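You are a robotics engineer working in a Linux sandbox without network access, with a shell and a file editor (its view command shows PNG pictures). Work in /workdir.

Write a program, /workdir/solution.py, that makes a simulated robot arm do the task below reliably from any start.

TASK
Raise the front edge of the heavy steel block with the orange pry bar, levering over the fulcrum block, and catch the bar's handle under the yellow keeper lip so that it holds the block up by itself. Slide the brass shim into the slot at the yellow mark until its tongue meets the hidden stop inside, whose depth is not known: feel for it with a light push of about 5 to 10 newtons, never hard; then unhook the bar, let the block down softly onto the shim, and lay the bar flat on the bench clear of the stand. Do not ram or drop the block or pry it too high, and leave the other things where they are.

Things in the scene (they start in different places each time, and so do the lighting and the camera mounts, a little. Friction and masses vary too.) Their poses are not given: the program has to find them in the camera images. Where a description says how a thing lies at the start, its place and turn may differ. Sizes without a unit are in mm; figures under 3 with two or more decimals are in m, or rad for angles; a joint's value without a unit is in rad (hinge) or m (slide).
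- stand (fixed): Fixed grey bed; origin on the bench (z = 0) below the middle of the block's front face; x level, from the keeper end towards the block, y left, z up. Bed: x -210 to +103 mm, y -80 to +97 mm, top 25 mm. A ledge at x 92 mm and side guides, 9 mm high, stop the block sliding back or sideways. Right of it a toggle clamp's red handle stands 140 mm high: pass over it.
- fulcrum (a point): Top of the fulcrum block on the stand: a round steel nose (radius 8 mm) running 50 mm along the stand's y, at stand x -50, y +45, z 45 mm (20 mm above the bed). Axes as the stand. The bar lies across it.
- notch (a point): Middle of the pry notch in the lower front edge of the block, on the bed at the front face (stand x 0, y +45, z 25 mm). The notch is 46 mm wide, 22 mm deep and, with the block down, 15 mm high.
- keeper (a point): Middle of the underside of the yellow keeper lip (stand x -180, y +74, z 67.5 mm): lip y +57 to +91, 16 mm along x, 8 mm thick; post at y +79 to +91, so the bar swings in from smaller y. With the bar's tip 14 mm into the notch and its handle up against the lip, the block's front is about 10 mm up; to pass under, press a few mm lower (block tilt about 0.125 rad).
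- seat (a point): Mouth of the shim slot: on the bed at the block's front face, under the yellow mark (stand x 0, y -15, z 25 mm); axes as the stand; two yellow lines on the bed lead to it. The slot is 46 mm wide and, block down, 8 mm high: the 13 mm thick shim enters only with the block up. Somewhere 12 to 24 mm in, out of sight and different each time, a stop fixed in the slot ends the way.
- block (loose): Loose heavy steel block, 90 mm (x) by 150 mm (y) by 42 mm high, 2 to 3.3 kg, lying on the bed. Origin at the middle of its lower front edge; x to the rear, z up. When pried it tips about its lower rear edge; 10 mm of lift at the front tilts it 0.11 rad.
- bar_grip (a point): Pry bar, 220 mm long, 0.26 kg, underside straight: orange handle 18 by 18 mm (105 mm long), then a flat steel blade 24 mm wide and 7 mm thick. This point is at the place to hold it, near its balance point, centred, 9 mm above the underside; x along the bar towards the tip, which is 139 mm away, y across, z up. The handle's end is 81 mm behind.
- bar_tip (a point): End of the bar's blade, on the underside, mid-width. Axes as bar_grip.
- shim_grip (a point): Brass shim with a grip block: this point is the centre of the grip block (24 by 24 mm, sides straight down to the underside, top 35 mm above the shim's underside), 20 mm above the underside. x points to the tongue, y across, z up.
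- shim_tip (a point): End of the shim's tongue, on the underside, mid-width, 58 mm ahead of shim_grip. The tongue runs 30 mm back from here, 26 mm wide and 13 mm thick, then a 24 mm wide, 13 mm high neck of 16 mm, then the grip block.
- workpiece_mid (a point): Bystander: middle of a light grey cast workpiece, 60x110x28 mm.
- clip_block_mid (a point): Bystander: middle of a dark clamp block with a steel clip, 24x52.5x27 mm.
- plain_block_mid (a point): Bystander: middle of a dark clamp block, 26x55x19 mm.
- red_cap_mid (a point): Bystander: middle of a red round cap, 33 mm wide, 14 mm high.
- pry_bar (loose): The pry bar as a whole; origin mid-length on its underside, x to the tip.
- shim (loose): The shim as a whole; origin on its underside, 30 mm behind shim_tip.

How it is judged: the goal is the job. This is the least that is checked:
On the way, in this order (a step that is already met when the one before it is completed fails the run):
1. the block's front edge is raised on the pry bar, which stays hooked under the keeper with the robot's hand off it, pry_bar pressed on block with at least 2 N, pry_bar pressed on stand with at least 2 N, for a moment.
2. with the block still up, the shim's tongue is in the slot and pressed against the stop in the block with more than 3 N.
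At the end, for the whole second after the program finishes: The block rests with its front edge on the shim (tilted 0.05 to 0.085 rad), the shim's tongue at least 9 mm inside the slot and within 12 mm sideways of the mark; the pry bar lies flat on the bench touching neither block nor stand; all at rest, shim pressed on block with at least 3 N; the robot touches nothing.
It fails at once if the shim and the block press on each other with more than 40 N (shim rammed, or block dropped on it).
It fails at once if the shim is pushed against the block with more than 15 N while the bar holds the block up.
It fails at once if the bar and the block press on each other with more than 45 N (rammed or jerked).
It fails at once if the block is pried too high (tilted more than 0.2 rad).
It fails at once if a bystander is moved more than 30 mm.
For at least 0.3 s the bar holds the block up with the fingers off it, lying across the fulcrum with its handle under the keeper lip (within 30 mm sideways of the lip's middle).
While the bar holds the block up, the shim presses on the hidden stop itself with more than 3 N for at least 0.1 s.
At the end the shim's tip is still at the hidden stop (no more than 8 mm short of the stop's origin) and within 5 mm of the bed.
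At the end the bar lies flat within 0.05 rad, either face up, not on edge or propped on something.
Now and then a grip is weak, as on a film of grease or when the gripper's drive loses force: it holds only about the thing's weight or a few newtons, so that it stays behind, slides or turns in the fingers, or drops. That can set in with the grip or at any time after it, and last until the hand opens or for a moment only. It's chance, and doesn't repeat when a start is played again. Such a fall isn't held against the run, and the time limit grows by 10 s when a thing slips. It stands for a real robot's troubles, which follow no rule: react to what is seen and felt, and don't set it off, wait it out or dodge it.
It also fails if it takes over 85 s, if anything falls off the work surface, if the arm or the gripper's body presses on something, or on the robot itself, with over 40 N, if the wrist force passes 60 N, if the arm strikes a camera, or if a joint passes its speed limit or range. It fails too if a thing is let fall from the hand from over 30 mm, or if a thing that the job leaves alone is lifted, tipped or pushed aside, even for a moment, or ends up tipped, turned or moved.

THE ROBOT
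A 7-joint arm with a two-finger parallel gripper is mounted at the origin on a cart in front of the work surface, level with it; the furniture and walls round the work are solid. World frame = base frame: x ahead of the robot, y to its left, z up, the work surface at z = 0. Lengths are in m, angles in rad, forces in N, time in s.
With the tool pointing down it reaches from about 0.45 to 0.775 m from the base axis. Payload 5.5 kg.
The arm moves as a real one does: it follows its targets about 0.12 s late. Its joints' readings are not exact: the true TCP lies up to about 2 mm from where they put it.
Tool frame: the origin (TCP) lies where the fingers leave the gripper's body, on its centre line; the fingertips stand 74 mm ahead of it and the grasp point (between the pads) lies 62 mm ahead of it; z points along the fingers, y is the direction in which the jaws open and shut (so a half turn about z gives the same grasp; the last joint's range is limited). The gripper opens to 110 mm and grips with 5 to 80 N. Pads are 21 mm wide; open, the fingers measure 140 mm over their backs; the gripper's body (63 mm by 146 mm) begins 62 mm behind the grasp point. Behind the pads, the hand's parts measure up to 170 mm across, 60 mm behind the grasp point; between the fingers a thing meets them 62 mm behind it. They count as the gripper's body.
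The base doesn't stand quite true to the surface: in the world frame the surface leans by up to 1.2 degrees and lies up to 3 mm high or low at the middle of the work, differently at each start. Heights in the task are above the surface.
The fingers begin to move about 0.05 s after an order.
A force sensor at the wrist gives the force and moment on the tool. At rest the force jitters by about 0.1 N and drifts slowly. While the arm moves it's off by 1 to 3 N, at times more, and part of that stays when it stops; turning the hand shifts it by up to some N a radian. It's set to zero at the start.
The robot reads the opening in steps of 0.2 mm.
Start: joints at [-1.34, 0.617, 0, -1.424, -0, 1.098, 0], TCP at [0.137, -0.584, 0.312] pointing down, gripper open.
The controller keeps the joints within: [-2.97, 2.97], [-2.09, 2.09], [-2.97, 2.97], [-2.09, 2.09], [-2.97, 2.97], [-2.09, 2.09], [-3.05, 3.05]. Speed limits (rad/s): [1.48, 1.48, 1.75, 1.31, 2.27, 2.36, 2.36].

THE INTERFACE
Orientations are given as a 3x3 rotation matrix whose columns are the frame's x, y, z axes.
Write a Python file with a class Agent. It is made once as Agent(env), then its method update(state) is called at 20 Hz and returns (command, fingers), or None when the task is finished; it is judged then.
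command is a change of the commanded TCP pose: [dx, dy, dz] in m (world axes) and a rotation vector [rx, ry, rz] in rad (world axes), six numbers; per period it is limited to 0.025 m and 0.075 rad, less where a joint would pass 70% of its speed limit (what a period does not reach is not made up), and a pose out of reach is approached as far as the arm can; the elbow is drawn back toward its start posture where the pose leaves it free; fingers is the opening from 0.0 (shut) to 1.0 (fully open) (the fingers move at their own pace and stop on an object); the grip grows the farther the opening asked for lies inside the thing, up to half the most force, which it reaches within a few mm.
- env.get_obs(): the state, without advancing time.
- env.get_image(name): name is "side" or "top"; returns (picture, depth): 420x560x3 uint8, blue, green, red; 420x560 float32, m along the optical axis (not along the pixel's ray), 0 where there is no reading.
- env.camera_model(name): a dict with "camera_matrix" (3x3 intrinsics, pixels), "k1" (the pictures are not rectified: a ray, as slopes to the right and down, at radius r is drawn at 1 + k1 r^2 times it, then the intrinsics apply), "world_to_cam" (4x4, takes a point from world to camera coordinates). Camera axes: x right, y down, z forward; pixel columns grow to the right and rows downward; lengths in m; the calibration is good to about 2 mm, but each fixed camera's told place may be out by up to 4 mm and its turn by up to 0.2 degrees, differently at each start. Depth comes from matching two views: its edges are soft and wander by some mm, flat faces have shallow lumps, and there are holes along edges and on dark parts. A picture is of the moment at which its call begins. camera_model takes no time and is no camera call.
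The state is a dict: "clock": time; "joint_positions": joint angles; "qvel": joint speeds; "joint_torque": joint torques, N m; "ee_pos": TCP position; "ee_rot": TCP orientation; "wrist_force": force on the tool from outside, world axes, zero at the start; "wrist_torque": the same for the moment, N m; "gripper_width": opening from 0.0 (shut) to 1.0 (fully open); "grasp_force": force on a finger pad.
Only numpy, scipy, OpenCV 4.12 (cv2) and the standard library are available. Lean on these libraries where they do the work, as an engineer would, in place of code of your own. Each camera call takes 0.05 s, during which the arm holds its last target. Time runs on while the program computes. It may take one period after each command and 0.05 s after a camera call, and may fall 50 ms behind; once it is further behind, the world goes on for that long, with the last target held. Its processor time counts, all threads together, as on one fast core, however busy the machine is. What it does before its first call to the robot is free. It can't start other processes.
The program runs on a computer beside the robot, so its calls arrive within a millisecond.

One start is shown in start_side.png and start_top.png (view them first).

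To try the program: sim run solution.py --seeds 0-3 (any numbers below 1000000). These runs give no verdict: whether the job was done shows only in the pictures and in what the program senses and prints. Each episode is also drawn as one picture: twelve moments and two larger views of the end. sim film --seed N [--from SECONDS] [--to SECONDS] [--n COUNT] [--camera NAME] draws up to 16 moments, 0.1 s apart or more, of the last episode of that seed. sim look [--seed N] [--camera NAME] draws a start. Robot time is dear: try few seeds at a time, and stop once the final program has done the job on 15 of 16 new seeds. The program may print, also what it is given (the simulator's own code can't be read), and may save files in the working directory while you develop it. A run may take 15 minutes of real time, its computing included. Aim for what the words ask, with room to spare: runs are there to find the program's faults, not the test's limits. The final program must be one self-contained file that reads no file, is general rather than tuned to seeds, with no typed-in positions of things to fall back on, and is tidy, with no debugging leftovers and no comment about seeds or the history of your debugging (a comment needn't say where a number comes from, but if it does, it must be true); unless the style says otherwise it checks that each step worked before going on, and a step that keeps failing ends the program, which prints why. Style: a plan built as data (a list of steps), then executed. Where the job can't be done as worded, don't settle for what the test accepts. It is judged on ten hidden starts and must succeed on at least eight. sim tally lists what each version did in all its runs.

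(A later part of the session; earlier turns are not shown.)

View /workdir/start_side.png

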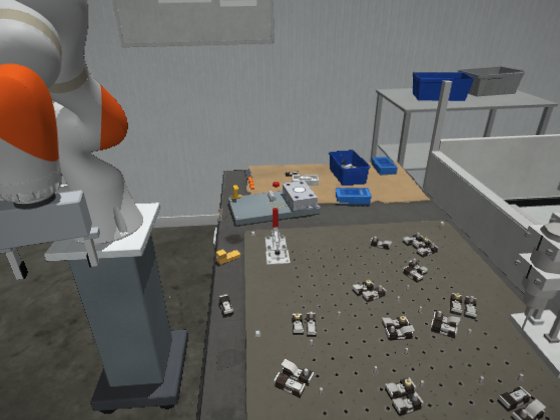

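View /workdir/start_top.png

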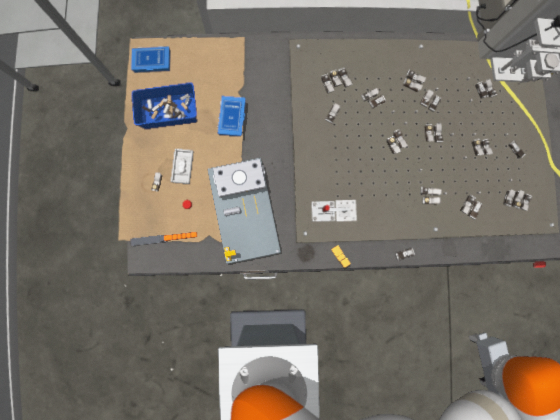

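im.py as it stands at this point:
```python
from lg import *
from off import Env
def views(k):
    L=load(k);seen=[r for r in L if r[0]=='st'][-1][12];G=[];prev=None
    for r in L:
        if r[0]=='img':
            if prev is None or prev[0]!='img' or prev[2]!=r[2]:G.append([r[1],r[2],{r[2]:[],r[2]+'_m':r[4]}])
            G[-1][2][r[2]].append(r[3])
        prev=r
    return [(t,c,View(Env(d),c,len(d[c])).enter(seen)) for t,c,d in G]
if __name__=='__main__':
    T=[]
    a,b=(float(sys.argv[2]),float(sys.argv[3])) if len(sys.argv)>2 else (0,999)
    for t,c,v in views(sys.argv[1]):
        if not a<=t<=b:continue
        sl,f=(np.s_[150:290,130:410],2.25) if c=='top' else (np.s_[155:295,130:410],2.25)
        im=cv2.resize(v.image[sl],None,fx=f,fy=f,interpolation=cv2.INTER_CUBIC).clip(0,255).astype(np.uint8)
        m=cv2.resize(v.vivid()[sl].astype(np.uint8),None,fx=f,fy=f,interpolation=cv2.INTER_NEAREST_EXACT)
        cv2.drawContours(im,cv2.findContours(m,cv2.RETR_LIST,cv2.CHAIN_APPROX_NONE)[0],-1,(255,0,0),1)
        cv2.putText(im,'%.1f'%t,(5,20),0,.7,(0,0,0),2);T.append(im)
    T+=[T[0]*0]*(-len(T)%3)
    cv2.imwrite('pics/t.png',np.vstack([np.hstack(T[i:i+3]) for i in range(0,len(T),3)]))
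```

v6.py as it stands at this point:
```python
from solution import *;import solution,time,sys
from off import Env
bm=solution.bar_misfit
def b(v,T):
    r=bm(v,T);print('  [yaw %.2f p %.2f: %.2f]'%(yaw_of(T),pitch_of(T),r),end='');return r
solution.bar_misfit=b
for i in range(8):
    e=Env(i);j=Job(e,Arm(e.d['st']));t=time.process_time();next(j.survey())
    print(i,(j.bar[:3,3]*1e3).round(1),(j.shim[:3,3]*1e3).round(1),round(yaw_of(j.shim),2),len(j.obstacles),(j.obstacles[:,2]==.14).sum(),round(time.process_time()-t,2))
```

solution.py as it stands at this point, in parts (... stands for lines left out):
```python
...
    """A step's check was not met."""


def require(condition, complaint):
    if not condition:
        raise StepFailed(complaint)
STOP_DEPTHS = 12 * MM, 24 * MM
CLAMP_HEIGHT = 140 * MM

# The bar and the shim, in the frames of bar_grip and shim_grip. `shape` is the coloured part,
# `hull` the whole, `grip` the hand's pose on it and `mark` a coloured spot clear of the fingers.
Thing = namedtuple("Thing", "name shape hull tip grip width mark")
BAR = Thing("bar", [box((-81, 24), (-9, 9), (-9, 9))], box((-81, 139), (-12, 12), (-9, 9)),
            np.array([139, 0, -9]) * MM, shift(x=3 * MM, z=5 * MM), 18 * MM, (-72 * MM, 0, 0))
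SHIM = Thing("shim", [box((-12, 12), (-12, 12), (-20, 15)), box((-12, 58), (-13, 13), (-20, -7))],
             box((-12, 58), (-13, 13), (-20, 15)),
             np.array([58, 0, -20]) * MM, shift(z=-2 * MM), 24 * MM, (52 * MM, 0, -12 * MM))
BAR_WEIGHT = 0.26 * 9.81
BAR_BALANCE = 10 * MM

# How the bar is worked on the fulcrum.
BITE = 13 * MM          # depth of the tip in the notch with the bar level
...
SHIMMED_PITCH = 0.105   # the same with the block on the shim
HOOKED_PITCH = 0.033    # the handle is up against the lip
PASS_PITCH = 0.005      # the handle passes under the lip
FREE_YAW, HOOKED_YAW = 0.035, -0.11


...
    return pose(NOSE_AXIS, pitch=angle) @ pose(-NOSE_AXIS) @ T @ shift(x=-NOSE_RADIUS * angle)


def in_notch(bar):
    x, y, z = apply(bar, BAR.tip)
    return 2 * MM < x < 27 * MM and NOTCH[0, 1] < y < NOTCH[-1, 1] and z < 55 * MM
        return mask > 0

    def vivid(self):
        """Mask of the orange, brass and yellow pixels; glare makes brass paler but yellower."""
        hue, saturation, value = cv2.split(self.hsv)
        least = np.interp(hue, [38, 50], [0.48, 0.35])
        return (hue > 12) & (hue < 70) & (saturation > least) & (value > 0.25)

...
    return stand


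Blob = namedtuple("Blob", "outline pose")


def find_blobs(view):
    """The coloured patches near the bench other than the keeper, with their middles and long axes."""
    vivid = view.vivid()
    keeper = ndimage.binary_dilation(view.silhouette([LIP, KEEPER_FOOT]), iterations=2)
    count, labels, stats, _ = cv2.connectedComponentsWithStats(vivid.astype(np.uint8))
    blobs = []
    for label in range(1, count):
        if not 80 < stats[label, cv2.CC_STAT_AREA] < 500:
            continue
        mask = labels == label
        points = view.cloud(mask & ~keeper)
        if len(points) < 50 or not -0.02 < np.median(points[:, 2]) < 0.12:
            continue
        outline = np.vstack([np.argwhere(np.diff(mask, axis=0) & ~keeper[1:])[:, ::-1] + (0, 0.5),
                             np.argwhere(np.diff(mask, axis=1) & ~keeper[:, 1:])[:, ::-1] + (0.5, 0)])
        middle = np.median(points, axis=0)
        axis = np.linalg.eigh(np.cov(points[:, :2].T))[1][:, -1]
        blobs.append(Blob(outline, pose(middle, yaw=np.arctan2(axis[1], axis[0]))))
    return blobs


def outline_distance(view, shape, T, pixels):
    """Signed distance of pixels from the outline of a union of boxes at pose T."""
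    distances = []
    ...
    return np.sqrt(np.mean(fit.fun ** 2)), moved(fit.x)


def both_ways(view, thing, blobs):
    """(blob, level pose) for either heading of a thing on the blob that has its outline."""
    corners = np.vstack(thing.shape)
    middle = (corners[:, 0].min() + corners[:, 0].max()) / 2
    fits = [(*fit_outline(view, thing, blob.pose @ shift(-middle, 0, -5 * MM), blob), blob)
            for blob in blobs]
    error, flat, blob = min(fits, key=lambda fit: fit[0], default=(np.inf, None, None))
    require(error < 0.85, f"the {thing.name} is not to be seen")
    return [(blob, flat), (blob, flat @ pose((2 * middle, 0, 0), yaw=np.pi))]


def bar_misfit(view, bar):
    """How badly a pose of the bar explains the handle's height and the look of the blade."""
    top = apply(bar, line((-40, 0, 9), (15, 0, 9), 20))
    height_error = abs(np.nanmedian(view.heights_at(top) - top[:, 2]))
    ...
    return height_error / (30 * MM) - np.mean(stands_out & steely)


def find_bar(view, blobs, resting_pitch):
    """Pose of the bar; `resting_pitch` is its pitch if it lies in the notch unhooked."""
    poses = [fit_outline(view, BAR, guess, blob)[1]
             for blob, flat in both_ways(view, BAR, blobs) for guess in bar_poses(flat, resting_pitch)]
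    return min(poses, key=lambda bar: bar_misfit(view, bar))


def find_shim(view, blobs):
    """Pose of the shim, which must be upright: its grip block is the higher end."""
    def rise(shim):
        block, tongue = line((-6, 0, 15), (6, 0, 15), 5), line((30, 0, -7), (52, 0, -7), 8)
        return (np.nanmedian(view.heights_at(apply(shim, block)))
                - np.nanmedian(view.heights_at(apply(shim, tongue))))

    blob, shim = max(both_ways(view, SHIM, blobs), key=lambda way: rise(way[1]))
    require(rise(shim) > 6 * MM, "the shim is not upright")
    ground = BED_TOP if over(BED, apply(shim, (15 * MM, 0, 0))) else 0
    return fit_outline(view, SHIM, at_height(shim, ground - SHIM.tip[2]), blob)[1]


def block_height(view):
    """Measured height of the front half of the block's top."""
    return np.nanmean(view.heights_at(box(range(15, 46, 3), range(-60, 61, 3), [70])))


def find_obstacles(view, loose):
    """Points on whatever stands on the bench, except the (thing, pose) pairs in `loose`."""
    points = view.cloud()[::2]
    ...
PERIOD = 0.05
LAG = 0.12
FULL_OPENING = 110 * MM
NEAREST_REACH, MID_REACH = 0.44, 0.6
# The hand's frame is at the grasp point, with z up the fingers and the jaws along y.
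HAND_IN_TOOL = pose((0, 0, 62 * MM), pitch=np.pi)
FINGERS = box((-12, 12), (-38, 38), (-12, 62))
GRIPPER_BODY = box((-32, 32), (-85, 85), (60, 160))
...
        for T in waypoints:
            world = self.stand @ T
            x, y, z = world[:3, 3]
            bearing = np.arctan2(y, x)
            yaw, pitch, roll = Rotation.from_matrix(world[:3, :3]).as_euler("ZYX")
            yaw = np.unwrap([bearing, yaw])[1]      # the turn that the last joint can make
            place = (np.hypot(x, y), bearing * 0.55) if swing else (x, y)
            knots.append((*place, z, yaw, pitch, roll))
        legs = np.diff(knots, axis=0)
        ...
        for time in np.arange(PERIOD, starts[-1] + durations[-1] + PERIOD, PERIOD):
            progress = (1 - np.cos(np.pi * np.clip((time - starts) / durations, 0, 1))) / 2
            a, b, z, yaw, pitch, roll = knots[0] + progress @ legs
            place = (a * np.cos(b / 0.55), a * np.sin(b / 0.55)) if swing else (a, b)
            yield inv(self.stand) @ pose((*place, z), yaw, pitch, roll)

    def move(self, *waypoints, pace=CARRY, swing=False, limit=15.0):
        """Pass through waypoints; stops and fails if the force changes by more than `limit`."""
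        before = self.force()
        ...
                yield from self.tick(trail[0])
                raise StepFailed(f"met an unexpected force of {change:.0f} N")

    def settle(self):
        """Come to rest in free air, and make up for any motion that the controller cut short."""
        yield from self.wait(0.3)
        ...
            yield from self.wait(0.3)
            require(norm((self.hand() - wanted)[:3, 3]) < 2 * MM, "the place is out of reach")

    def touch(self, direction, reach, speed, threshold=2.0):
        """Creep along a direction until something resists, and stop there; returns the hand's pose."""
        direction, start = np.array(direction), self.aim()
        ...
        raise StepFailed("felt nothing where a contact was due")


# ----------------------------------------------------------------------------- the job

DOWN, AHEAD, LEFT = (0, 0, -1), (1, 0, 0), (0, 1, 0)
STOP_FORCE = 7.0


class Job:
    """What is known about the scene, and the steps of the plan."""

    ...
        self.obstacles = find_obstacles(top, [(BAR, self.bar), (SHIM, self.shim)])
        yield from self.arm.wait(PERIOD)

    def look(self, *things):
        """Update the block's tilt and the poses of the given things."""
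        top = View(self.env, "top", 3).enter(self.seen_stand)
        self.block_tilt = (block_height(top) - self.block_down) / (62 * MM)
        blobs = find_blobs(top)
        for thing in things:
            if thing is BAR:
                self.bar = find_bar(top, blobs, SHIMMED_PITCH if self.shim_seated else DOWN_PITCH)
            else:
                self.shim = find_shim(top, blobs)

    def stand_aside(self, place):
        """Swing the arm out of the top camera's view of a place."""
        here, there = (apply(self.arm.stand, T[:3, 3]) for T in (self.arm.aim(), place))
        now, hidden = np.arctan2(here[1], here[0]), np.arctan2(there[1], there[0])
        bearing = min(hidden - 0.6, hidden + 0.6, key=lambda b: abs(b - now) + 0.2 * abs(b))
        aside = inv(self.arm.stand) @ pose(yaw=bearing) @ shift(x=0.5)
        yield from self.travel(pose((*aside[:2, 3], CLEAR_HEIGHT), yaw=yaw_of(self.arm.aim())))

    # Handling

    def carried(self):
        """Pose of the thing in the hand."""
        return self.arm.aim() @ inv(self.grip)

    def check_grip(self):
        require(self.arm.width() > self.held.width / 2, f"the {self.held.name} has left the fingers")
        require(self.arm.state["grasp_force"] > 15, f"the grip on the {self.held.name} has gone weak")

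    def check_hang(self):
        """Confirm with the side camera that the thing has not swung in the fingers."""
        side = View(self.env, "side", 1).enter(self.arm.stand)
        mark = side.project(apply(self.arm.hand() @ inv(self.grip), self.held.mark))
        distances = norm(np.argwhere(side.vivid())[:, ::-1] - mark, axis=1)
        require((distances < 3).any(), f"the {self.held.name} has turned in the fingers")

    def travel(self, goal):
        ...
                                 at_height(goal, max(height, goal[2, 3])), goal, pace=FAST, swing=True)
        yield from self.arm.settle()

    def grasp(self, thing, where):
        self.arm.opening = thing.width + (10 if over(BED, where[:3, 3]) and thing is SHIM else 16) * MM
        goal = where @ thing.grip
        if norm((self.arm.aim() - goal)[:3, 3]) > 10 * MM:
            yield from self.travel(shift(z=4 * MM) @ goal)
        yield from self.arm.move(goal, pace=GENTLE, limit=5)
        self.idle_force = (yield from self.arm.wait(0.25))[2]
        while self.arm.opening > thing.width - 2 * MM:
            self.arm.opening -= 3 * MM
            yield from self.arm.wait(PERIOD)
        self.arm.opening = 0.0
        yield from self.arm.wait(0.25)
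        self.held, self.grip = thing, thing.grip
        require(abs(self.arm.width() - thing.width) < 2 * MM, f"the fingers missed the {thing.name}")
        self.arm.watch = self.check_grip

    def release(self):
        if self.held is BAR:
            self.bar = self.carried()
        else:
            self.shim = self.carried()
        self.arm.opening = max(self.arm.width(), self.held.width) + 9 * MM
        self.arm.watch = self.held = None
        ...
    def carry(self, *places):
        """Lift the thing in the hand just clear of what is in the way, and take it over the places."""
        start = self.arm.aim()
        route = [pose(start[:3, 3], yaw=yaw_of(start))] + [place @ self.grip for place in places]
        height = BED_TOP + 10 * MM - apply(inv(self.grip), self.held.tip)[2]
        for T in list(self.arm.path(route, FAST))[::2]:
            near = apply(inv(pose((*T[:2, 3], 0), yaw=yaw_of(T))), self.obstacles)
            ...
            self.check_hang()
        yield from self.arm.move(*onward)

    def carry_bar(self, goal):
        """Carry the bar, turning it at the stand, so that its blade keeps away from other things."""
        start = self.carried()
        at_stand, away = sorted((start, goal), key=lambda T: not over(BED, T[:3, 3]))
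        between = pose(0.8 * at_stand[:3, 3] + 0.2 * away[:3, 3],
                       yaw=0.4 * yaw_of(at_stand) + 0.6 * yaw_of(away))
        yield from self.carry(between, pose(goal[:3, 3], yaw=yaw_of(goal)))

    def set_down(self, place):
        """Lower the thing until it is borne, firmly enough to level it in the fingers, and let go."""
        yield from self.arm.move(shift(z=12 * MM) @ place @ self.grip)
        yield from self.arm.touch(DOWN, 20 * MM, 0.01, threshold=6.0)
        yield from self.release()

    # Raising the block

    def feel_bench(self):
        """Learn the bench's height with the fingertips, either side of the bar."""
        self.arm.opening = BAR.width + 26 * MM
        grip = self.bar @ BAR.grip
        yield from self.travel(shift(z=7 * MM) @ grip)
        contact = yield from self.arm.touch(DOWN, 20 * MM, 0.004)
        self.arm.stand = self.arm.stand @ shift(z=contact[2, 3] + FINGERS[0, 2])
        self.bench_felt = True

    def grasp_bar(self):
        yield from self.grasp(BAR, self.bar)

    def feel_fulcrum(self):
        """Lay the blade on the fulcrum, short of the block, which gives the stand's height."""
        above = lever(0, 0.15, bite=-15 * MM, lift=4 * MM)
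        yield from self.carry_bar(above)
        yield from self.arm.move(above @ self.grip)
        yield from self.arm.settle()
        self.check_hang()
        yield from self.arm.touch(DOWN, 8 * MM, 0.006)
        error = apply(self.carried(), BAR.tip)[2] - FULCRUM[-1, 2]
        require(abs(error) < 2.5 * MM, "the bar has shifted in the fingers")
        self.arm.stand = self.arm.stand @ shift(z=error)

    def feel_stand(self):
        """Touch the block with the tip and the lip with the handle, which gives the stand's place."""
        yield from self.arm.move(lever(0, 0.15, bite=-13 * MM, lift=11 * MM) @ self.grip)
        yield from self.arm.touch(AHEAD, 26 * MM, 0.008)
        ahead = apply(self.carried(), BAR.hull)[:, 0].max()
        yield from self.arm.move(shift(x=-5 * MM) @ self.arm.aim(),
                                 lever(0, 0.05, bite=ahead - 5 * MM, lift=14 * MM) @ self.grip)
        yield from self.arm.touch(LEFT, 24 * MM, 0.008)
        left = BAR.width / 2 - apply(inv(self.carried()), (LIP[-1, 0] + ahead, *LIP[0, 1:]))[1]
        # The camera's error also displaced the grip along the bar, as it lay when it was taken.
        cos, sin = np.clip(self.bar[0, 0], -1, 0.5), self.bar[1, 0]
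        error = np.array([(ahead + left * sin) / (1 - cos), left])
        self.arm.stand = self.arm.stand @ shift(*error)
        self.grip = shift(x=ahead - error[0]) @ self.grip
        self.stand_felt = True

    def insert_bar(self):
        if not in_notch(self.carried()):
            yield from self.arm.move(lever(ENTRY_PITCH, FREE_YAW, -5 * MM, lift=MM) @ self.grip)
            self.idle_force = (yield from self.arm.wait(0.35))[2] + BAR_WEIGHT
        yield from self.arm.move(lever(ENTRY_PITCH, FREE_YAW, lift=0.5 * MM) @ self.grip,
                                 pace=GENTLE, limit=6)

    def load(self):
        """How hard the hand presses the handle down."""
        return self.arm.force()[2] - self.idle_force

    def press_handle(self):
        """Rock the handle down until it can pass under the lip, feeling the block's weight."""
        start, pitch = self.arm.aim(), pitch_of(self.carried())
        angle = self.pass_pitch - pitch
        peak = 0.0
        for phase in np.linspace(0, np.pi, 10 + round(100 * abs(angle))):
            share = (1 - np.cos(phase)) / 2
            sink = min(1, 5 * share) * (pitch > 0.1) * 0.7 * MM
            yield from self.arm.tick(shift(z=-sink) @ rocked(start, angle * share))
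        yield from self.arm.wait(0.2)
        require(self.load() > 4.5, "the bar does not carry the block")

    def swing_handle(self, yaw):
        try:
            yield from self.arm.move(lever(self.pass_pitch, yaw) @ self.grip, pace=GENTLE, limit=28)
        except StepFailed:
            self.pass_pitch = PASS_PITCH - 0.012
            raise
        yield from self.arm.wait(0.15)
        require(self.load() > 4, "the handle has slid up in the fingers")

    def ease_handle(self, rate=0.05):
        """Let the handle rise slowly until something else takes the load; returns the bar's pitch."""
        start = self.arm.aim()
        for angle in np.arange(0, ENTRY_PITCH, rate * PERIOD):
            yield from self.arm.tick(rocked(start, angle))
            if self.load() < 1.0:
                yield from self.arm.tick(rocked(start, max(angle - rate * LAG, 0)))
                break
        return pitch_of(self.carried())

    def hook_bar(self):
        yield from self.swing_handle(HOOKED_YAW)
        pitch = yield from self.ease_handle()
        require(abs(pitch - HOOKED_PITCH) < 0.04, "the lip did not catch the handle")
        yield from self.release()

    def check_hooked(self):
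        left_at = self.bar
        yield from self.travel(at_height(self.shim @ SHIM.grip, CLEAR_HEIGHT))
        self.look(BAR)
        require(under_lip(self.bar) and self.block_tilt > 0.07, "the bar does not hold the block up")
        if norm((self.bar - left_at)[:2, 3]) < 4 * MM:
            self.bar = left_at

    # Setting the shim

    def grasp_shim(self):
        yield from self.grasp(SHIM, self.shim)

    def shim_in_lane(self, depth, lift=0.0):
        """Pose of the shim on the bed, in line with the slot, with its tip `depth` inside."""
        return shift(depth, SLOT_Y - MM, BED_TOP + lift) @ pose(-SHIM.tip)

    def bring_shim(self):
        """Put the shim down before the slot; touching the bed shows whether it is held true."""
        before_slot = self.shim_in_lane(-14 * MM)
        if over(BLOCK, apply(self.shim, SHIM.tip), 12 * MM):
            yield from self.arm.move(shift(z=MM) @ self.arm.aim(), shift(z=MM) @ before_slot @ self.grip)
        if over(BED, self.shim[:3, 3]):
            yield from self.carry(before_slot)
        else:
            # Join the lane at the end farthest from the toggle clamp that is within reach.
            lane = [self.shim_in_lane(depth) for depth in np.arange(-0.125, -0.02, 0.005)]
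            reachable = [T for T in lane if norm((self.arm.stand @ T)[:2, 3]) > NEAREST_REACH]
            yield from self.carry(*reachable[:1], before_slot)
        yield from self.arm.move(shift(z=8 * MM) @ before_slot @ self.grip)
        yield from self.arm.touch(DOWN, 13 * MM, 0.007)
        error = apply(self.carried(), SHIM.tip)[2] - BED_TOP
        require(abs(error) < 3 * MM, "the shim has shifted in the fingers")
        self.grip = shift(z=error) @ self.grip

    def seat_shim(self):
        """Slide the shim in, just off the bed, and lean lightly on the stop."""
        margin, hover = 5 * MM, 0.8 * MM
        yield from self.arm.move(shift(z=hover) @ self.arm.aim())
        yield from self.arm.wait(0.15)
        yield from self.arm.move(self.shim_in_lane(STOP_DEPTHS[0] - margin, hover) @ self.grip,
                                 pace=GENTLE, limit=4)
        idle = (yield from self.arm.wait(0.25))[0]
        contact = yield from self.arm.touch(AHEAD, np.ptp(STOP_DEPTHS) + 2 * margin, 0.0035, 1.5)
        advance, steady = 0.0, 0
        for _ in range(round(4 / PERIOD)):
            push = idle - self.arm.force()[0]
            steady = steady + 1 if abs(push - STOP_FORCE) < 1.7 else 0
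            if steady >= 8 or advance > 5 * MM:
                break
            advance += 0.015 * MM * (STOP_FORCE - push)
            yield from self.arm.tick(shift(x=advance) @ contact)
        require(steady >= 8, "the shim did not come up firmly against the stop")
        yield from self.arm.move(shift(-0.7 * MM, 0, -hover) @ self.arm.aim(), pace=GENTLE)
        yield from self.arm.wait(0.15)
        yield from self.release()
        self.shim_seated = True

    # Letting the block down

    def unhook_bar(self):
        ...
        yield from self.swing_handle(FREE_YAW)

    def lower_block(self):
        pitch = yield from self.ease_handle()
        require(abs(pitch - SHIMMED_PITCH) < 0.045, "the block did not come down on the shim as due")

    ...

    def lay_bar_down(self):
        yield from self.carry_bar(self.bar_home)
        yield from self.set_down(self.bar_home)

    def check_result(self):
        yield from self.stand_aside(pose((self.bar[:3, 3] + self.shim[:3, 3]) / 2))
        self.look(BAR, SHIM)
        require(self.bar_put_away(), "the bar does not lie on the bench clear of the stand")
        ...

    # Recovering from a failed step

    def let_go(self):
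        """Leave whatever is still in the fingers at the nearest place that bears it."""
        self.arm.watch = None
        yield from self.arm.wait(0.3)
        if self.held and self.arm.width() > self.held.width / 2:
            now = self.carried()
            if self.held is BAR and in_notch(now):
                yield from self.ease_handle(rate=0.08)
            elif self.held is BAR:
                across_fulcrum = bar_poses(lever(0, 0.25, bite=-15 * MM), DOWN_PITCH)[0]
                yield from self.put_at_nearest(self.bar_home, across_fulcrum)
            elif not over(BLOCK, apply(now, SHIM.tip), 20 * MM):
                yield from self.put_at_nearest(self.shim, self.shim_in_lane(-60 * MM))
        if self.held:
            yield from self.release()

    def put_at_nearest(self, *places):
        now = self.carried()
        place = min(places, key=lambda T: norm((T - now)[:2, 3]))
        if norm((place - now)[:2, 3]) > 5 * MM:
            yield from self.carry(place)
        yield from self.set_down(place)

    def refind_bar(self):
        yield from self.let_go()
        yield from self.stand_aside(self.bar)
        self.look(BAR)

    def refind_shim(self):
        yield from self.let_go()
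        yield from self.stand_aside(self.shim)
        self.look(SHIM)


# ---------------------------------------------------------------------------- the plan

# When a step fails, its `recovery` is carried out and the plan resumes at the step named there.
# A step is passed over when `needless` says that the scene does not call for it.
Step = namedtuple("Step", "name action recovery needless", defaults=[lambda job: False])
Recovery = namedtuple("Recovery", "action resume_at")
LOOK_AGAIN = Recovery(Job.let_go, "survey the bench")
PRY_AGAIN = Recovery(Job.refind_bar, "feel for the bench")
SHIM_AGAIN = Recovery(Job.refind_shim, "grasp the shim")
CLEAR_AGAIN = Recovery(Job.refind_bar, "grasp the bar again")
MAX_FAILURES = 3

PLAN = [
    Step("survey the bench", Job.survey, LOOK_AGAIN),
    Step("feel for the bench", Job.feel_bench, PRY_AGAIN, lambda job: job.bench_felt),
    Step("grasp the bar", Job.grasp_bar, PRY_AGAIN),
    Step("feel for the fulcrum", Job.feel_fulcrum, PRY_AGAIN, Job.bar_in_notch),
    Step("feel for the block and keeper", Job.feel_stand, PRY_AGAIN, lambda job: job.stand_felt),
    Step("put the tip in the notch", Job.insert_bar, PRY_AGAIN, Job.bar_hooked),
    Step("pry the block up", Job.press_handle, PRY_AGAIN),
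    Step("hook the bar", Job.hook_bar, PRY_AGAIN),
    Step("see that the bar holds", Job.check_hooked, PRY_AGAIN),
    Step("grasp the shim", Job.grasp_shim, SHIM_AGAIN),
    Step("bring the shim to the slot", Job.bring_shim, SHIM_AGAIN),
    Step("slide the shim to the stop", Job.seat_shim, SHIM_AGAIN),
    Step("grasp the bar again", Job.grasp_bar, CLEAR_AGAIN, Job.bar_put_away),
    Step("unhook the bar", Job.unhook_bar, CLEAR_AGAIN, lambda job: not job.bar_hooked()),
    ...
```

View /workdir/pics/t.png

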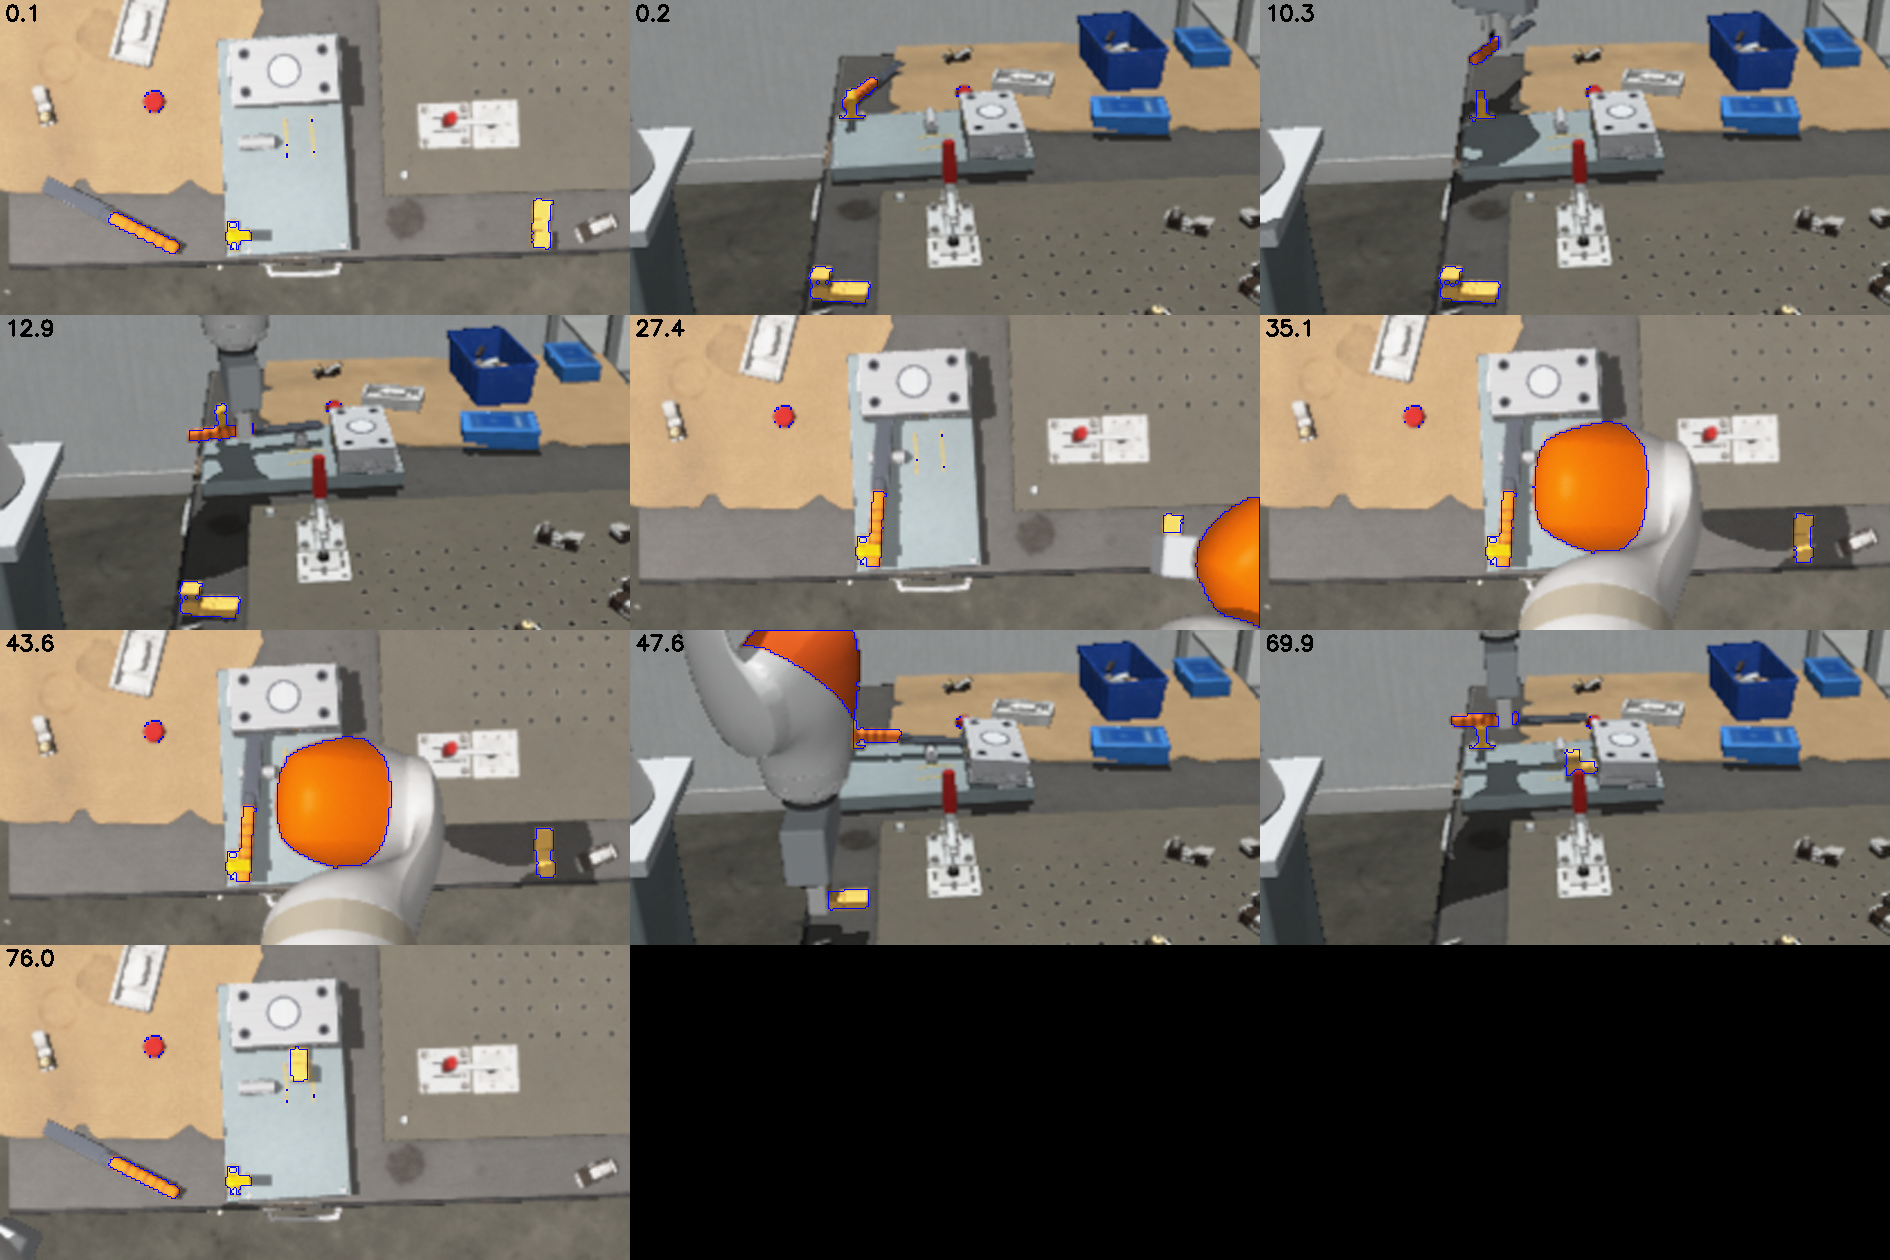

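```bash
cd /workdir; cat > ed.py <<'E'
s=open('/workdir/solution.py').read()
def rep(a,b):
    global s
    assert s.count(a)==1,(s.count(a),a)
    s=s.replace(a,b)
def between(a,b,new):
    global s
    i=s.index(a);j=s.index(b,i);s=s[:i]+new+s[j:]
def save(): open('/workdir/solution.py','w').write(s)
E
python3 - <<'E'
from ed import *
between("# The bar and the shim, in","BAR_WEIGHT",'''# The bar and the shim, in the frames of bar_grip and shim_grip. `shape` is the coloured part,
# `hull` the whole, `grip` the hand's pose on it, `mark` a coloured spot clear of the fingers
# and `hue` the highest hue, in degrees, of that spot's shaded side.
Thing = namedtuple("Thing", "name shape hull tip grip width mark hue")
BAR = Thing("bar", shape=[box((-81, 24), (-9, 9), (-9, 9))],
            hull=box((-81, 139), (-12, 12), (-9, 9)), tip=np.array([139, 0, -9]) * MM,
            grip=shift(x=3 * MM, z=5 * MM), width=18 * MM, mark=(-72 * MM, 0, 0), hue=36)
SHIM = Thing("shim", shape=[box((-12, 12), (-12, 12), (-20, 15)), box((-12, 58), (-13, 13), (-20, -7))],
             hull=box((-12, 58), (-13, 13), (-20, 15)), tip=np.array([58, 0, -20]) * MM,
             grip=shift(z=-2 * MM), width=24 * MM, mark=(52 * MM, 0, -12 * MM), hue=70)
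''')
rep('''"""Mask of the orange, brass and yellow pixels; glare makes brass paler but yellower."""''','''"""Mask of the orange, brass and yellow pixels; glare makes them paler but yellower."""''')
rep("np.interp(hue, [38, 50], [0.48, 0.35])","np.interp(hue, [30, 38, 50], [0.52, 0.48, 0.35])")
between("def find_blobs","def outline_distance",'''def find_blobs(view):
    """The coloured patches near the bench other than the keeper, with their middles and long axes."""
    vivid = ndimage.binary_opening(view.vivid(), np.ones((3, 3)))
    keeper = ndimage.binary_dilation(view.silhouette([LIP, KEEPER_FOOT]), iterations=2)
    hidden = keeper | ndimage.binary_dilation(view.silhouette([BLOCK]), iterations=2)
    count, labels, stats, _ = cv2.connectedComponentsWithStats(vivid.astype(np.uint8))
    blobs = []
    for label in range(1, count):
        if not 70 < stats[label, cv2.CC_STAT_AREA] < 500:
            continue
        mask = labels == label
        points = view.cloud(mask & ~keeper)
        outline = np.vstack([np.argwhere(np.diff(mask, axis=0) & ~hidden[1:])[:, ::-1] + (0, 0.5),
                             np.argwhere(np.diff(mask, axis=1) & ~hidden[:, 1:])[:, ::-1] + (0.5, 0)])
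        if len(points) > 50 and len(outline) > 20 and -0.02 < np.median(points[:, 2]) < 0.12:
            axis = np.linalg.eigh(np.cov(points[:, :2].T))[1][:, -1]
            blobs.append(Blob(outline, pose(np.median(points, axis=0), yaw=np.arctan2(axis[1], axis[0]))))
    return blobs


''')
between("def both_ways","def bar_misfit",'''def both_ways(view, thing, blobs):
    """The blob that has a thing's outline, and the thing's level pose for either heading."""
    corners = np.vstack(thing.shape)
    origin = shift(-(corners[:, 0].min() + corners[:, 0].max()) / 2, 0, -5 * MM)
    fits = [[fit_outline(view, thing, blob.pose @ pose(yaw=yaw) @ origin, blob) for yaw in (0, np.pi)]
            for blob in blobs]
    errors = [min(error for error, _ in pair) for pair in fits]
    require(min(errors, default=np.inf) < 0.85, f"the {thing.name} is not to be seen")
    best = np.argmin(errors)
    return blobs[best], [T for _, T in fits[best]]


''')
between("def find_bar(","def block_height",'''def find_bar(view, blobs, resting_pitch):
    """Pose of the bar; `resting_pitch` is its pitch if it lies in the notch unhooked."""
    blob, headings = both_ways(view, BAR, [blob for blob in blobs if blob.length > HANDLE_OR_SHIM])
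    poses = [fit_outline(view, BAR, guess, blob)[1]
             for flat in headings for guess in bar_poses(flat, resting_pitch)]
    return min(poses, key=lambda bar: bar_misfit(view, bar))


def find_shim(view, blobs):
    """Pose of the shim, which must be upright: its grip block is the higher end."""
    def rise(shim):
        if over(BLOCK, shim[:3, 3], 20 * MM):
            return -np.inf
        grip_block = view.heights_at(apply(shim, line((-6, 0, 15), (6, 0, 15), 5)))
        tongue = view.heights_at(apply(shim, line((30, 0, -7), (52, 0, -7), 8)))
        tongue_hidden = over(BLOCK, apply(shim, SHIM.tip), 8 * MM)
        return np.nanmedian(grip_block) - (BED_TOP + 13 * MM if tongue_hidden else np.nanmedian(tongue))

    blob, headings = both_ways(view, SHIM, [blob for blob in blobs if blob.length < HANDLE_OR_SHIM])
    shim = max(headings, key=rise)
    require(rise(shim) > 6 * MM, "the shim is not upright")
    ground = BED_TOP if over(BED, apply(shim, (15 * MM, 0, 0))) else 0
    return fit_outline(view, SHIM, at_height(shim, ground - SHIM.tip[2]), blob)[1]


''')
rep('Blob = namedtuple("Blob", "outline pose")','Blob = namedtuple("Blob", "outline pose length")\nHANDLE_OR_SHIM = 86 * MM    # a length between the shim\'s and the handle\'s')
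rep('''            blobs.append(Blob(outline, pose(np.median(points, axis=0), yaw=np.arctan2(axis[1], axis[0]))))
''','''            middle = pose(np.median(points, axis=0), yaw=np.arctan2(axis[1], axis[0]))
            blobs.append(Blob(outline, middle, np.ptp(view.cloud(mask)[:, :2] @ axis)))
''')
between("    def move(self","    def settle",'''    def move(self, *waypoints, pace=CARRY, swing=False, limit=15.0, check=None):
        """Pass through waypoints; stops and fails if the force changes by more than `limit`."""
        before = self.force()
        trail = deque([self.hand()], maxlen=3)
        for target in self.path([self.aim(), *waypoints], pace, swing):
            yield from self.tick(target)
            trail.append(self.hand())
            change = norm(self.force() - before)
            if change > limit:
                yield from self.tick(trail[0])
                raise Blocked(f"met an unexpected force of {change:.0f} N")
            if check:
                check()

''')
rep('''def require(''','''class Blocked(StepFailed):
    """A move ran into something."""


def require(''')
between("    def touch(self","# ----------------------------------------------------------------------------- the job",'''    def creep(self, direction, reach, speed, threshold=2.0):
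        """Move slowly along a direction, stopping where something resists; returns whether it did."""
        direction, start = np.array(direction), self.aim()
        recent = deque([-self.force() @ direction], maxlen=12)
        for distance in np.linspace(0, reach, 1 + round(reach / (speed * PERIOD)))[1:]:
            reached = (self.hand() - start)[:3, 3] @ direction
            yield from self.tick(pose(direction * distance) @ start)
            resistance = -self.force() @ direction
            if resistance - np.median(recent) > threshold:
                # The arm trails its target, so it is first pulled back past the contact.
                yield from self.tick(pose(direction * (reached - speed * LAG)) @ start)
                yield from self.tick(pose(direction * reached) @ start)
                return True
            recent.append(resistance)
        return False

    def touch(self, direction, reach, speed, threshold=2.0):
        """Come to rest, then creep up to a contact that must lie within reach."""
        yield from self.wait(0.25)
        touched = yield from self.creep(direction, reach, speed, threshold)
        require(touched, "felt nothing where a contact was due")


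''')
rep("STOP_FORCE = 7.0\n","STOP_FORCE = 7.0        # push of the shim on its stop\nFIRM_GRIP = 15.0        # least force on a pad\nLEAST_LOAD = 4.0        # least push on the handle that holds the block up\n")
between("    def look(self","    # Handling",'''    def look(self, *things):
        """Update the block's tilt and the poses of the given things."""
        top = View(self.env, "top", 3).enter(self.seen_stand)
        self.block_tilt = (block_height(top) - self.block_down) / (62 * MM)
        blobs = find_blobs(top)
        for thing in things:
            if thing is BAR:
                self.bar = confirmed(self.bar, find_bar(top, blobs, self.resting_pitch()))
            else:
                self.shim = confirmed(self.shim, find_shim(top, blobs))

    def resting_pitch(self):
        return SHIMMED_PITCH if self.shim_seated else DOWN_PITCH

    def stand_aside(self, *places):
        """Swing the arm out of the top camera's view of some places."""
        here, *hidden = (bearing_of(self.arm.stand @ T) for T in (self.arm.aim(), *places))
        bearing = min(min(here, min(hidden) - 0.6), max(here, max(hidden) + 0.6),
                      key=lambda b: abs(b - here) + 0.2 * abs(b))
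        aside = inv(self.arm.stand) @ pose(yaw=bearing) @ shift(x=0.5)
        yield from self.travel(pose((*aside[:2, 3], CLEAR_HEIGHT), yaw=yaw_of(self.arm.aim())))

''')
rep('''class Job:''','''def confirmed(known, seen):
    """The known pose if the camera agrees with it, since the hand places more finely than it sees."""
    error = inv(known) @ seen
    agrees = norm(error[:3, 3]) < 3 * MM and Rotation.from_matrix(error[:3, :3]).magnitude() < 0.05
    return known if agrees else seen


class Job:''')
rep('''def box(''','''def bearing_of(T):
    return np.arctan2(T[1, 3], T[0, 3])


def box(''')
rep("bearing = np.arctan2(y, x)","bearing = bearing_of(world)")
rep("bearing * 0.55)","bearing * SWING_RADIUS)");rep("np.cos(b / 0.55), a * np.sin(b / 0.55))","np.cos(b / SWING_RADIUS), a * np.sin(b / SWING_RADIUS))")
rep("NEAREST_REACH, MID_REACH = 0.44, 0.6\n","NEAREST_REACH, MID_REACH = 0.44, 0.6\nSWING_RADIUS = 0.48     # turns an angle about the base into a length, for timing\n")
rep('["grasp_force"] > 15','["grasp_force"] > FIRM_GRIP')
rep("        distances = norm(np.argwhere(side.vivid())[:, ::-1] - mark, axis=1)\n","        coloured = side.vivid() & (side.hsv[..., 0] < self.held.hue)\n        distances = norm(np.argwhere(coloured)[:, ::-1] - mark, axis=1)\n")
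between("    def grasp(self","    def release",'''    def grasp(self, thing, where):
        """Take hold of a thing. Beside the fulcrum there is little room to open the fingers."""
        self.arm.opening = thing.width + (9 if over(FULCRUM, where[:3, 3], 45 * MM) else 18) * MM
        goal = where @ thing.grip
        if norm((self.arm.aim() - goal)[:3, 3]) > 10 * MM:
            yield from self.travel(shift(z=4 * MM) @ goal)
            touched = yield from self.arm.creep(DOWN, 4 * MM, 0.008)
            require(not touched or (self.arm.aim() - goal)[2, 3] < 2 * MM, "the fingers are obstructed")
        else:
            yield from self.arm.move(goal, pace=GENTLE)
        self.idle_force = (yield from self.arm.wait(0.2))[2]
        while self.arm.opening > thing.width - 2 * MM:
            self.arm.opening -= 3 * MM
            yield from self.arm.wait(PERIOD)
        self.arm.opening = 0.0
        yield from self.arm.wait(0.2)
        self.held, self.grip = thing, inv(where) @ self.arm.aim()
        require(abs(self.arm.width() - thing.width) < 2 * MM, f"the fingers missed the {thing.name}")
        self.arm.watch = self.check_grip

''')
between("    def carry_bar","    # Raising the block",'''    def carry_bar(self, goal):
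        """Carry the bar to or from the stand, turning it over the bed, away from other things."""
        outside = [T for T in (self.carried(), goal) if not over(BED, T[:3, 3])]
        turning = [pose(lever(0, 0.05)[:3, 3], yaw=0.7 * yaw_of(T)) for T in outside if len(outside) == 1]
        yield from self.carry(*turning, goal)

    def set_down(self, place):
        """Lower the thing until it is borne, pressing enough to level it in the fingers, and let go."""
        goal = place @ self.grip
        height = np.clip((self.arm.aim() - goal)[2, 3], 3 * MM, 12 * MM)
        yield from self.arm.move(shift(z=height) @ goal)
        if not (yield from self.arm.creep(DOWN, height - 3 * MM, 0.011, threshold=5.0)):
            yield from self.arm.touch(DOWN, 12 * MM, 0.005)
        yield from self.release()

''')
rep('''        route = [pose(start[:3, 3], yaw=yaw_of(start))] + [place @ self.grip for place in places]
''','''        route = [pose(T[:3, 3], yaw=yaw_of(T)) for T in (start, *(place @ self.grip for place in places))]
''')
between("    def feel_bench","    def grasp_bar",'''    def feel_bench(self):
        """Learn the bench's height with the fingertips, either side of the bar."""
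        self.arm.opening = BAR.width + 26 * MM
        yield from self.travel(shift(z=7 * MM) @ self.bar @ BAR.grip)
        require((yield from self.arm.creep(DOWN, 20 * MM, 0.005)), "the bench is not where it was seen")
        self.arm.stand = self.arm.stand @ shift(z=self.arm.aim()[2, 3] + FINGERS[0, 2])
        self.bench_felt = True

''')
between("    def feel_fulcrum","    def insert_bar",'''    def feel_fulcrum(self):
        """Lay the blade on the fulcrum, short of the block, which gives the stand's height."""
        above = lever(0, 0.15, bite=-14 * MM, lift=3.5 * MM)
        yield from self.carry_bar(above)
        yield from self.arm.move(above @ self.grip)
        yield from self.arm.settle()
        self.check_hang()
        yield from self.arm.creep(DOWN, 8 * MM, 0.006)
        error = apply(self.carried(), BAR.tip)[2] - FULCRUM[-1, 2]
        require(abs(error) < 2.7 * MM, "the bar has shifted in the fingers")
        self.arm.stand = self.arm.stand @ shift(z=error)

    def feel_block(self):
        """Touch the block's face with the tip, which shows how far along the bar it is held."""
        yield from self.arm.move(shift(z=11 * MM) @ self.arm.aim())
        yield from self.arm.touch(AHEAD, 26 * MM, 0.009)
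        self.grip = shift(x=apply(self.carried(), BAR.hull)[:, 0].max()) @ self.grip
        yield from self.arm.move(shift(x=-5 * MM) @ self.arm.aim())

    def feel_keeper(self):
        """Touch the lip's end with the handle, which completes the stand's place."""
        ahead = (self.grip - BAR.grip)[0, 3]
        yield from self.arm.move(lever(0, 0.05, bite=-5 * MM, lift=14 * MM) @ self.grip)
        yield from self.arm.touch(LEFT, 24 * MM, 0.009)
        left = BAR.width / 2 - apply(inv(self.carried()), (LIP[-1, 0], *LIP[0, 1:]))[1]
        # The camera's error displaced the stand, and also the grip along the bar as it then lay;
        # the touch on the block measured the difference of the two.
        cos, sin = min(self.bar[0, 0], 0.5), self.bar[1, 0]
        error = np.array([(ahead + left * sin) / (1 - cos), left])
        self.arm.stand = self.arm.stand @ shift(*error)
        self.grip = shift(x=-error[0]) @ self.grip
        self.stand_felt = True

''')
between("    def press_handle","    def hook_bar",'''    def press_handle(self):
        """Rock the handle down until it can pass under the lip, and feel the block's weight on it."""
        bar = self.carried()
        pitches = [self.pass_pitch] if under_lip(bar) else [DOWN_PITCH, self.pass_pitch]
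        yield from self.arm.move(*(lever(pitch, yaw_of(bar), lift=-SINK) @ self.grip for pitch in pitches),
                                 pace=GENTLE, limit=30)
        yield from self.arm.wait(0.2)
        require(self.load() > LEAST_LOAD, "the bar does not carry the block")
        self.check_hang()

    def swing_handle(self, yaw):
        """Swing the loaded bar about its tip. If it is blocked, the next try goes lower."""
        least = 0.45 * self.load()

        def check_load():
            require(self.load() > least, "the handle has slid up in the fingers")

        try:
            yield from self.arm.move(lever(self.pass_pitch, yaw, lift=-SINK) @ self.grip,
                                     pace=GENTLE, limit=20, check=check_load)
        except Blocked:
            self.pass_pitch = PASS_PITCH - 0.012
            raise
        yield from self.arm.wait(0.1)

    def ease_handle(self, rate):
        """Let the handle rise slowly until something else takes the load; returns the bar's pitch."""
        start = self.arm.aim()
        for angle in np.arange(0, ENTRY_PITCH - pitch_of(self.carried()), rate * PERIOD):
            yield from self.arm.tick(rocked(start, angle))
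            if self.load() < 1.5:
                yield from self.arm.tick(rocked(start, max(angle - rate * (LAG + PERIOD), 0)))
                break
        return pitch_of(self.carried())

''')
rep("FREE_YAW, HOOKED_YAW","SINK = 0.2 * MM         # allows for the give of the pads under load\nFREE_YAW, HOOKED_YAW")
rep('''        pitch = yield from self.ease_handle()
        require(abs(pitch - HOOKED''','''        pitch = yield from self.ease_handle(rate=0.04)
        require(abs(pitch - HOOKED''')
rep("self.ease_handle()\n        require(abs(pitch - SHIMMED_PITCH) < 0.045","self.ease_handle(rate=0.06)\n        require(abs(pitch - SHIMMED_PITCH) < 0.055")
rep("        left_at = self.bar\n","")
rep('''        if norm((self.bar - left_at)[:2, 3]) < 4 * MM:
            self.bar = left_at
''','')
between("    def shim_in_lane","    # Letting the block",'''    def bring_shim(self):
        """Put the shim down before the slot; touching the bed shows whether it is held true."""
        before_slot = shim_in_lane(-14 * MM)
        if over(BED, self.shim[:3, 3]):
            yield from self.carry(before_slot)
        else:
            # Join the lane as far from the toggle clamp as the arm's reach allows.
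            lane = [shim_in_lane(depth) for depth in np.arange(-0.125, -0.02, 0.005)]
            reachable = [T for T in lane if norm((self.arm.stand @ T)[:2, 3]) > NEAREST_REACH]
            yield from self.carry(*reachable[:1], before_slot)
        yield from self.arm.move(shift(z=8 * MM) @ before_slot @ self.grip)
        yield from self.arm.settle()
        yield from self.arm.creep(DOWN, 13 * MM, 0.007)
        error = apply(self.carried(), SHIM.tip)[2] - BED_TOP
        require(abs(error) < 3.5 * MM, "the shim has shifted in the fingers")
        self.grip = shift(z=error) @ self.grip

    def seat_shim(self):
        """Slide the shim in, just off the bed, and lean lightly on the stop."""
        margin, hover = 5 * MM, 0.8 * MM
        depth = max(STOP_DEPTHS[0], apply(self.carried(), SHIM.tip)[0]) - margin
        yield from self.arm.move(shift(z=hover) @ self.arm.aim())
        yield from self.arm.wait(0.15)
        yield from self.arm.move(shim_in_lane(depth, hover) @ self.grip, pace=GENTLE, limit=4)
        idle = (yield from self.arm.wait(0.25))[0]
        touched = yield from self.arm.creep(AHEAD, STOP_DEPTHS[1] + margin - depth, 0.0045, threshold=1.5)
        require(touched, "the stop was not felt")
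        steady = 0
        for _ in range(round(5 / PERIOD)):
            shortfall = STOP_FORCE - (idle - self.arm.force()[0])
            steady = steady + 1 if abs(shortfall) < 1.7 else 0
            if steady >= 8:
                break
            yield from self.arm.tick(shift(x=0.018 * MM * shortfall) @ self.arm.aim())
        require(steady >= 8, "the shim did not come up firmly against the stop")
        yield from self.arm.move(shift(-0.7 * MM, 0, -hover) @ self.arm.aim(), pace=GENTLE)
        yield from self.arm.wait(0.1)
        yield from self.release()
        self.shim_seated = True

''')
rep('''def in_notch(''','''def shim_in_lane(depth, lift=0.0):
    """Pose of the shim on the bed, in line with the slot, with its tip `depth` inside."""
    return shift(depth, SLOT_Y - MM, BED_TOP + lift) @ pose(-SHIM.tip)


def at_slot(shim):
    x, y, z = apply(shim, SHIM.tip)
    return x > -16 * MM and abs(y - SLOT_Y) < 11 * MM and abs(z - BED_TOP) < 3 * MM


def in_notch(''')
rep("self.stand_aside(pose((self.bar[:3, 3] + self.shim[:3, 3]) / 2))","self.stand_aside(self.bar, self.shim)")
between("    def let_go(self","# ---------------------------------------------------------------------------- the plan",'''    def let_go(self):
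        """Leave whatever is still in the fingers at the nearest place that bears it.

        Returns whether its pose is known without a look, which is so when a weak grip was
        felt before the thing had room to move.
        """
        thing, weak = self.held, self.arm.state["grasp_force"] < FIRM_GRIP
        self.arm.watch = None
        yield from self.arm.wait(0.3)
        if thing is None:
            return False
        now = self.carried()
        squarely_held = abs(self.arm.width() - thing.width) < MM
        if self.arm.width() < thing.width / 2:
            in_place = False
        elif thing is SHIM and at_slot(now):
            in_place = True
        elif thing is SHIM:
            in_place = yield from self.put_back(self.shim, self.shim, shim_in_lane(-40 * MM))
        elif in_notch(now @ shift(x=-4 * MM)):
            yield from self.rest_handle()
            in_place = under_lip(shift(y=-3 * MM) @ now)
        else:
            if over(NOTCH, apply(now, BAR.tip), 8 * MM):
                yield from self.arm.move(self.arm.aim() @ shift(x=-12 * MM), pace=GENTLE)
            across_fulcrum = bar_poses(lever(0, 0.25, bite=-15 * MM), DOWN_PITCH)[0]
            in_place = yield from self.put_back(self.bar, self.bar_home, across_fulcrum)
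        yield from self.release()
        return weak and squarely_held and in_place

    def rest_handle(self):
        """Bring the bar, whose tip is in the notch, to the pitch at which it stays by itself."""
        slack = pitch_of(self.carried()) - self.resting_pitch() - 0.02
        if slack > 0:
            yield from self.arm.move(rocked(self.arm.aim(), -slack), pace=GENTLE)
        yield from self.ease_handle(rate=0.04 if under_lip(self.carried()) else 0.1)

    def put_back(self, origin, *places):
        """Lower the thing at its origin if it has hardly left it (True), else at the nearest place."""
        now = self.carried()
        hardly_left = norm((now - origin)[:2, 3]) < 5 * MM and (now - origin)[2, 3] < 30 * MM
        place = origin if hardly_left else min(places, key=lambda T: norm((T - now)[:2, 3]))
        if norm((place - now)[:2, 3]) > 5 * MM:
            yield from self.carry(place)
        yield from self.set_down(place)
        return hardly_left

    def refind_bar(self):
        if not (yield from self.let_go()):
            yield from self.stand_aside(self.bar)
            self.look(BAR)

    def refind_shim(self):
        if not (yield from self.let_go()):
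            yield from self.stand_aside(self.shim)
            self.look(SHIM)


''')
rep('''pressing enough to level it in the fingers, and let go."""''','''pressing enough to level it in the fingers."""''')
rep('''12 * MM, 0.005)
        yield from self.release()
''','''12 * MM, 0.005)
''')
rep('''        yield from self.set_down(self.bar_home)
''','''        yield from self.set_down(self.bar_home)
        yield from self.release()
''')
rep('''    Step("feel for the block and keeper", Job.feel_stand,''','''    Step("feel for the block", Job.feel_block, PRY_AGAIN, Job.bar_in_notch),
    Step("feel for the keeper", Job.feel_keeper,''')
rep("Job.bring_shim, SHIM_AGAIN)","Job.bring_shim, SHIM_AGAIN, lambda job: at_slot(job.shim))")
rep("MAX_FAILURES = 3","MAX_FAILURES = 4")
save()
E
cat > v7.py <<'E'
from im import *
for t,c,v in views(sys.argv[1]):
    if c!='top':continue
    B=find_blobs(v);print(round(t,1),[round(b.length*1e3) for b in B],end=' ')
    for f,th in((lambda:find_bar(v,B,DOWN_PITCH),BAR),(lambda:find_shim(v,B),SHIM)):
        try:T=f();print((apply(T,th.tip)*1e3).round(1),round(yaw_of(T),3),round(pitch_of(T),3),end=' ')
        except StepFailed as e:print(e,end=' ')
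    print()
E
python3 v6.py; python3 v7.py 04849; python3 v7.py 13532
```

```text
  [yaw 1.44 p -0.00: -0.82]  [yaw -1.70 p -0.15: 0.27]0 [-161.6  232.1    9. ] [-196.8 -342.8   20. ] -0.27 3646 15 0.93
  [yaw 1.39 p -0.00: -0.90]  [yaw -1.75 p -0.17: 0.43]1 [-141.6  219.     9. ] [-280.9 -201.1   20. ] -0.29 3487 19 1.0
  [yaw 1.08 p -0.00: -0.94]  [yaw -2.07 p -0.00: -0.25]2 [-159.1  240.6    9. ] [-210.4 -355.1   20. ] -0.14 3525 19 0.99
  [yaw 1.41 p -0.00: -0.99]  [yaw -1.74 p -0.16: 0.27]3 [-81.5 225.6   9. ] [-233.6 -246.3   20. ] 0.31 3800 14 1.0
  [yaw 1.80 p -0.00: -0.84]  [yaw -1.35 p -0.15: 0.43]4 [-172.2  238.8    9. ] [-242.4 -243.3   20. ] -0.08 3227 23 0.95
  [yaw 1.24 p -0.00: -0.86]  [yaw -1.90 p -0.18: 0.54]5 [-144.4  205.2    9. ] [-242.7 -225.    20. ] 0.3 3054 21 1.04
  [yaw 1.44 p -0.00: -0.90]  [yaw -1.70 p -0.15: -0.00]6 [-117.9  238.8    9. ] [-241.  -194.4   20. ] 0.2 3246 11 0.97
  [yaw 1.60 p -0.00: -0.94]  [yaw -1.54 p -0.14: 0.36]7 [-180.8  249.3    9. ] [-242.  -312.2   20. ] 0.02 3326 25 1.03
0.1 [220, 140, 69, 108] [-93.1 362.8   0. ] 1.076 -0.0 [-152.9 -362.8   -0. ] -0.135 -0.0 
27.4 [222, 139, 104] [13.5 41.5 42.9] -0.132 0.033 the shim is not to be seen 
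35.1 [224, 139, 104, 68] [13.5 41.5 42.9] -0.132 0.033 [-152.4 -363.6    0. ] -0.101 -0.0 
43.6 [220, 140, 104, 68] [13.5 41.5 42.9] -0.132 0.033 [-151.6 -364.1    0. ] -0.051 -0.0 
76.0 [220, 139, 46, 109] [-90.4 361.5   0. ] 1.063 -0.0 [ 24.3 -16.2  25. ] 0.004 -0.0 
77.6 [223, 139, 47, 108] [-90.2 361.4   0. ] 1.061 -0.0 the shim is not to be seen 
78.8 [221, 140, 46, 107] [-90.4 361.5   0. ] 1.063 -0.0 [ 24.3 -16.2  25. ] 0.004 -0.0 
80.4 [220, 139, 46, 109] [-90.7 361.7   0. ] 1.065 -0.0 [ 24.3 -16.2  25. ] 0.004 -0.0 
81.6 [226, 139, 47, 108] [-90.5 361.6   0. ] 1.064 -0.0 [ 24.3 -16.2  25. ] 0.004 -0.0 
0.1 [316, 109, 72] [-58.7 362.7   0. ] 1.406 -0.0 [-178.3 -228.8    0. ] 0.306 -0.0 
34.5 [316, 108] [11.5 45.3 29.7] 0.044 0.245 the shim is not to be seen 
42.1 [317, 107] [10.9 43.6 29.9] 0.032 0.245 the shim is not to be seen
```

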